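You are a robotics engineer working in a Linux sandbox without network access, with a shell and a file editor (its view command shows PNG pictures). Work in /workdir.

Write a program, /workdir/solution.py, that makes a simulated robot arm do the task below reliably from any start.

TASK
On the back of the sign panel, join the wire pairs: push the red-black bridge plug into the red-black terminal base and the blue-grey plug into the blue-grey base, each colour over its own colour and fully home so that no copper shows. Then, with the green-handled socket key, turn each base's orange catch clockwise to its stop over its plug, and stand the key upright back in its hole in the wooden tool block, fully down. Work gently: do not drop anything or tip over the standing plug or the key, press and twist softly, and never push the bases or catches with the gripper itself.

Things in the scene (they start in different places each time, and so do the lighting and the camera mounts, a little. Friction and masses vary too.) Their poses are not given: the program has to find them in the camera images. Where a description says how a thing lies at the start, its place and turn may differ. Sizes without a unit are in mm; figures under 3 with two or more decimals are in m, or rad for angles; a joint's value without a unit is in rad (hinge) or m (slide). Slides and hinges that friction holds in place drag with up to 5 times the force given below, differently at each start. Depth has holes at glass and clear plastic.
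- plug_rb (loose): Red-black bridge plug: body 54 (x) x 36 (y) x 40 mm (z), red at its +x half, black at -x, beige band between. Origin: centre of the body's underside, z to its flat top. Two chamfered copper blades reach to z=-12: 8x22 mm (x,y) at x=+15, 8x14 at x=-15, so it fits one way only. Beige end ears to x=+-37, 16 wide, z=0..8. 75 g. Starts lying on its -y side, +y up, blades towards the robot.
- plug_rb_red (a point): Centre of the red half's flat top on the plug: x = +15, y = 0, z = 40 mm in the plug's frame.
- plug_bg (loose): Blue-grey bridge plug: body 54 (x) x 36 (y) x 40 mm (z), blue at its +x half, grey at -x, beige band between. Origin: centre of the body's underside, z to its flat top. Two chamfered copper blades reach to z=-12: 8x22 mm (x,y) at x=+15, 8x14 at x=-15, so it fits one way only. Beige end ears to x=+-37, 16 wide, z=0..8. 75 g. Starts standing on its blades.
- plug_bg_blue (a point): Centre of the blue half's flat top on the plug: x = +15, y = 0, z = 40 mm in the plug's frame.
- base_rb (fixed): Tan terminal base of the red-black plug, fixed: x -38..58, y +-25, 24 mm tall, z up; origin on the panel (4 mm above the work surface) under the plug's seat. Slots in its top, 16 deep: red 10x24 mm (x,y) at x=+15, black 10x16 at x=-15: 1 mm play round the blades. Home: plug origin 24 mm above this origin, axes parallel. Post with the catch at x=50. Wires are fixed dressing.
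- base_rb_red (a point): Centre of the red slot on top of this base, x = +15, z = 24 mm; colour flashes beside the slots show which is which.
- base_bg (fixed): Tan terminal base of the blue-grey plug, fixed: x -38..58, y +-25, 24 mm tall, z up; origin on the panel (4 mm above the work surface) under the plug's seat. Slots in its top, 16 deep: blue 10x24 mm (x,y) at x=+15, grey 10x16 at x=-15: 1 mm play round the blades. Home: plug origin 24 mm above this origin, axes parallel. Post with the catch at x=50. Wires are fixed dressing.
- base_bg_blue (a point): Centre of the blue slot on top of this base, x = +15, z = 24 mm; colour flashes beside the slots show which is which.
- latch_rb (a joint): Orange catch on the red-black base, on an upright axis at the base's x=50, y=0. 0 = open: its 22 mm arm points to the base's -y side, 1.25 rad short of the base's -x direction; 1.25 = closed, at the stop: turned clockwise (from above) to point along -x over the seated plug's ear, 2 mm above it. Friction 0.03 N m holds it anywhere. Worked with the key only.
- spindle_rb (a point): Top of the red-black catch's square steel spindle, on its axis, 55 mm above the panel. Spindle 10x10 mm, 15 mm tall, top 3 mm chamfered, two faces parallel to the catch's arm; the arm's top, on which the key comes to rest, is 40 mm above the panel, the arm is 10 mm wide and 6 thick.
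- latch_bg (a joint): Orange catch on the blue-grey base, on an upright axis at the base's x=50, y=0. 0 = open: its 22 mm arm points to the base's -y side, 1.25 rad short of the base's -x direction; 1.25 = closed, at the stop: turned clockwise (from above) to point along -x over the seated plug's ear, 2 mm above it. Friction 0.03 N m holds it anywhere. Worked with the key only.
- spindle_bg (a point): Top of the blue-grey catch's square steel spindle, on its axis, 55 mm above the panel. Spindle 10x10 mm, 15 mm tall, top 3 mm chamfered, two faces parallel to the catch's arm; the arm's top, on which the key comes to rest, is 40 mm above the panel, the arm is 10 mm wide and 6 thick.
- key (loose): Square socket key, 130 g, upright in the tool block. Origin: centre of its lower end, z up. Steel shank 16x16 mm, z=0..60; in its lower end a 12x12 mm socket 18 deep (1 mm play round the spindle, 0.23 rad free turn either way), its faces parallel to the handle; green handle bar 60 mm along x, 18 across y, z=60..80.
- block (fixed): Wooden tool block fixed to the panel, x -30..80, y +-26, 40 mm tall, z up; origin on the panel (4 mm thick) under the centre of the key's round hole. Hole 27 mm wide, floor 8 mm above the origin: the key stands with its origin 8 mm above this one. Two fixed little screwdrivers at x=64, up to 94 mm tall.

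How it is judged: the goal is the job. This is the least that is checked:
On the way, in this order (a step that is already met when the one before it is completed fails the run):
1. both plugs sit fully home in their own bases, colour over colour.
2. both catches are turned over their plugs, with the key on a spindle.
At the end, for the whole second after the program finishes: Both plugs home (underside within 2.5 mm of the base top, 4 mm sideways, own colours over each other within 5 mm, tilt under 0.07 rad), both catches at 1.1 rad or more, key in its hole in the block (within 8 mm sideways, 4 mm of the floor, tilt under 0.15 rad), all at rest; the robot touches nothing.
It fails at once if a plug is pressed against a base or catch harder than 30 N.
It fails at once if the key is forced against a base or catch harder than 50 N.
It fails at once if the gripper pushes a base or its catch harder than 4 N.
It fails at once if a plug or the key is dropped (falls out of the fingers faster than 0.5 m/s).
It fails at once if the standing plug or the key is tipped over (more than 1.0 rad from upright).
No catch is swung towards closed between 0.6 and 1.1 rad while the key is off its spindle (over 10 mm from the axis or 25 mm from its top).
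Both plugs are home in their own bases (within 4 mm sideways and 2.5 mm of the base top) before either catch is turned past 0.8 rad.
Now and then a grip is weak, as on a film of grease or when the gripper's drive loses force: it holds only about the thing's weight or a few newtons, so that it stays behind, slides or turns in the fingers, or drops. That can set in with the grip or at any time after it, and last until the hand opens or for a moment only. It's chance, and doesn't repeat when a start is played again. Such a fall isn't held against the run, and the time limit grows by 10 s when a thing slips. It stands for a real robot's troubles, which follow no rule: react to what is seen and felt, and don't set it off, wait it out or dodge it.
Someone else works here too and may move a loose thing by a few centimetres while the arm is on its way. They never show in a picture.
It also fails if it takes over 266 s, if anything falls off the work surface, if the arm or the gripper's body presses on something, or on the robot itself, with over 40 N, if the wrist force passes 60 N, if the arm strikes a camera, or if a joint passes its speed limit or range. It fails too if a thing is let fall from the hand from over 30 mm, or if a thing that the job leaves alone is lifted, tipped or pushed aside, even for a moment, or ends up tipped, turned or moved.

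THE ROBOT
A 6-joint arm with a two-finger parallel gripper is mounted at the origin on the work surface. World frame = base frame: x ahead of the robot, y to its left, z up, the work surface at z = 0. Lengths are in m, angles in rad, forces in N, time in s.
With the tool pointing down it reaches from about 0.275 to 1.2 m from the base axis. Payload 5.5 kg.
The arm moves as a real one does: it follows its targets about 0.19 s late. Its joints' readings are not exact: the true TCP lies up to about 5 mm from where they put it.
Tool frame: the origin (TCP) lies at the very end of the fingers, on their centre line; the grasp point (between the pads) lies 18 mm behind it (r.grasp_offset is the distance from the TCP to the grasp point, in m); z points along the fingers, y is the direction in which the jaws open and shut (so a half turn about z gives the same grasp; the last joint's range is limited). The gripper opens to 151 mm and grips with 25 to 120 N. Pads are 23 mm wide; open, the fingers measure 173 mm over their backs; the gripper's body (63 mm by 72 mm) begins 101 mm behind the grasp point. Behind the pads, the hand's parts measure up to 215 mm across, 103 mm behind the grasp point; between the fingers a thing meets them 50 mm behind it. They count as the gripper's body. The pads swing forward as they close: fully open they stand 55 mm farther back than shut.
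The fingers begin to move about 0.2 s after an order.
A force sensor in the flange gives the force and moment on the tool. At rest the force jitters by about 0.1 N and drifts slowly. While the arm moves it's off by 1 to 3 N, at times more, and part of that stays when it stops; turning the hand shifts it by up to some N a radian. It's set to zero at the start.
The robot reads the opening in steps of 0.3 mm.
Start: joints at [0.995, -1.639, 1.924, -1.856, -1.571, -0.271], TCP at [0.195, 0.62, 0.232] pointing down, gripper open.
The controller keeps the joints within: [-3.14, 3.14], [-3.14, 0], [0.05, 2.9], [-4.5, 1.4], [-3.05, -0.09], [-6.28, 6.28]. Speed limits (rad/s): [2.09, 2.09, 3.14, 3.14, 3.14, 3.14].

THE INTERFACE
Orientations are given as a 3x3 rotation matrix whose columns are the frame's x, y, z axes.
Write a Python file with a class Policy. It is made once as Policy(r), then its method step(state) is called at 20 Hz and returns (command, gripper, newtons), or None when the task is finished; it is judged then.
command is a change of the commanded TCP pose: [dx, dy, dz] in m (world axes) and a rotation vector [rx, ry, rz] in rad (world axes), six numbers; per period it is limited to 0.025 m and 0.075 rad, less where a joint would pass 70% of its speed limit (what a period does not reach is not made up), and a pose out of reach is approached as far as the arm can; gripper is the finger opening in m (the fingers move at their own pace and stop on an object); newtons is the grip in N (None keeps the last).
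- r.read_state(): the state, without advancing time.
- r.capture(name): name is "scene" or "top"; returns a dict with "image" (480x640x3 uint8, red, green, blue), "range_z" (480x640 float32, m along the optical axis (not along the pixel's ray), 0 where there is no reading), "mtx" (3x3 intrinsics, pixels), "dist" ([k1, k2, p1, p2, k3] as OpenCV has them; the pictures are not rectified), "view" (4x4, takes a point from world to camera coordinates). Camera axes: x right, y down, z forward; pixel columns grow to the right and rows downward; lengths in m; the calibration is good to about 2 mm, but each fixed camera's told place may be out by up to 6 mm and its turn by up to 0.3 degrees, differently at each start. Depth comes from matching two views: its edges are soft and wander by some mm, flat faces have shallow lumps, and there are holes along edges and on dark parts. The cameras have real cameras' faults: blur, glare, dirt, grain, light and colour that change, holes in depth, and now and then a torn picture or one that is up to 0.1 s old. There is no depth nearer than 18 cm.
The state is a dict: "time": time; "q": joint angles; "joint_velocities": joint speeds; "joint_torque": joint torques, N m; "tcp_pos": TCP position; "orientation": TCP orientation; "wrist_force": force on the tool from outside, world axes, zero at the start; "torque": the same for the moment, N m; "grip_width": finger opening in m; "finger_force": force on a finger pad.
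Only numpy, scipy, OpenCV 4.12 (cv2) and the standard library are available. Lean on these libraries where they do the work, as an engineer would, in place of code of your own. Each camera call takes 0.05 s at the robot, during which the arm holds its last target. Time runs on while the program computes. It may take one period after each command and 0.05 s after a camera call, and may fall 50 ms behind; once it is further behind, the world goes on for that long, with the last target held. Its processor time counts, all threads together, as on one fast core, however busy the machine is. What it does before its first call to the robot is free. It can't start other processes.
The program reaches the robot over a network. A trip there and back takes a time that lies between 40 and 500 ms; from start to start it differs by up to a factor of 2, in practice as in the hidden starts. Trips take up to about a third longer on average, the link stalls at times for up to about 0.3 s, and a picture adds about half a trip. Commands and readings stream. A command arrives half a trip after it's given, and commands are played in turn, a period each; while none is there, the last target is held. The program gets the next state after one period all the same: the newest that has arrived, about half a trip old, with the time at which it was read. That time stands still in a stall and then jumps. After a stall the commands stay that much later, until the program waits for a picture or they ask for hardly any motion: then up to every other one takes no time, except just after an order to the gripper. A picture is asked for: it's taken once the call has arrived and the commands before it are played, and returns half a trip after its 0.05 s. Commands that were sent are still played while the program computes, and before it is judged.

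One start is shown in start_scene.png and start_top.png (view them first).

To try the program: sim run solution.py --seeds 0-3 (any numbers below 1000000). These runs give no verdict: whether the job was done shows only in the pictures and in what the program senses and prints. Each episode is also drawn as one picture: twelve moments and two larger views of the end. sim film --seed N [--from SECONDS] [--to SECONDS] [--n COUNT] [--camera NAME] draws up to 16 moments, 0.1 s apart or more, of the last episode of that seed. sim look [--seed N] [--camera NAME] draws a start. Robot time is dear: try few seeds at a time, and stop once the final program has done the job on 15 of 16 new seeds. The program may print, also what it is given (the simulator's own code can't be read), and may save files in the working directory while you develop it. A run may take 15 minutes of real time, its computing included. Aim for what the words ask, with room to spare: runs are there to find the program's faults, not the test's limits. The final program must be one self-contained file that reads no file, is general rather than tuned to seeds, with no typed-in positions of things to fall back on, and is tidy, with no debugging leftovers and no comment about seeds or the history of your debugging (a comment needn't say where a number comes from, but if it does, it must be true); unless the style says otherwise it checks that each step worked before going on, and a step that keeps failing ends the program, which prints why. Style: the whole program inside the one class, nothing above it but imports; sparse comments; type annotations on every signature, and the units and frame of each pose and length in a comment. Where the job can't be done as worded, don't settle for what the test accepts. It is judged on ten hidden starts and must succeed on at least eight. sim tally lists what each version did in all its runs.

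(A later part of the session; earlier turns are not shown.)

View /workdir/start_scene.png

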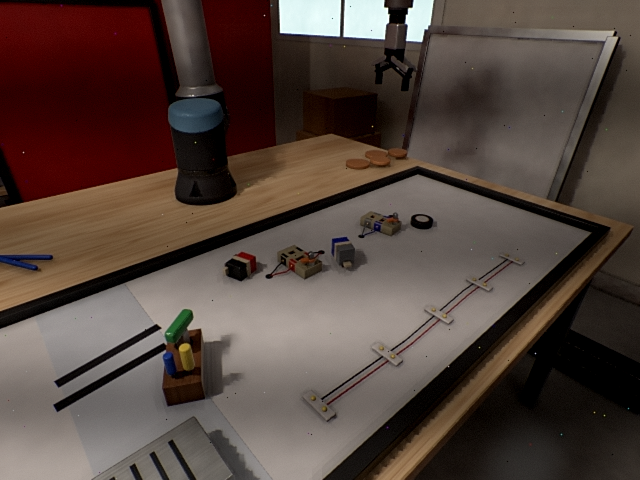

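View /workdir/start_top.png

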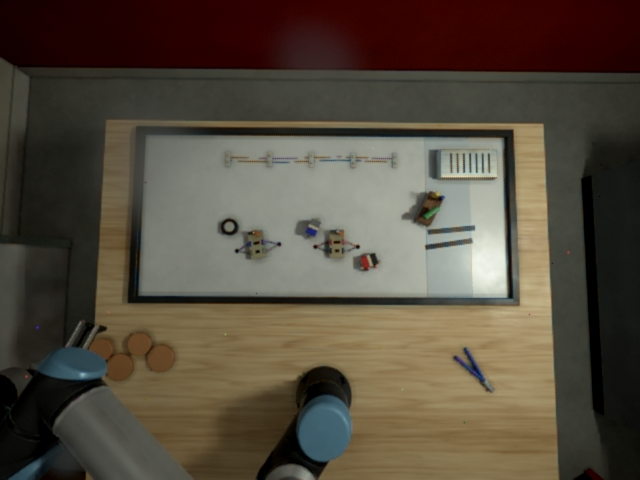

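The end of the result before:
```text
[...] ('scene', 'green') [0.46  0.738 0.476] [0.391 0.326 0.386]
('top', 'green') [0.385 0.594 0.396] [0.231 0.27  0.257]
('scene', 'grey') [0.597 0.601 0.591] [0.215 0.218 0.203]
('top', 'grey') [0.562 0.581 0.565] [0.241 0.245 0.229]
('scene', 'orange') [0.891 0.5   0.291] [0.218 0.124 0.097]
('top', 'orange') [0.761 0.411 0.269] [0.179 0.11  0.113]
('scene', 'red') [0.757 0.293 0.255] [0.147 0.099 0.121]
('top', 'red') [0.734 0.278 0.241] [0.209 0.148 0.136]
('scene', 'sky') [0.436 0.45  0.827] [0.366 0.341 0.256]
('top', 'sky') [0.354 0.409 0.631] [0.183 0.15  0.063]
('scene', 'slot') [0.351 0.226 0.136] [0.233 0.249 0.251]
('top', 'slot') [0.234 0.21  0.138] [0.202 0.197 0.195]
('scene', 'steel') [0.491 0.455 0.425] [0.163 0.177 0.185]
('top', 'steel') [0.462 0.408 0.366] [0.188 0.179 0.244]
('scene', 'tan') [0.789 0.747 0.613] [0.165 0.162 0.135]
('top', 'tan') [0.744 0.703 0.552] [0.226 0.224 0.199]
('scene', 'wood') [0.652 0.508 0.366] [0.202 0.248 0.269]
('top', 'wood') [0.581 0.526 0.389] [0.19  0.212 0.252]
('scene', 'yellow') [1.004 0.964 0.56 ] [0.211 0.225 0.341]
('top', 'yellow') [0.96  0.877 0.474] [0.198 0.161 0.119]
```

View /workdir/f7.png

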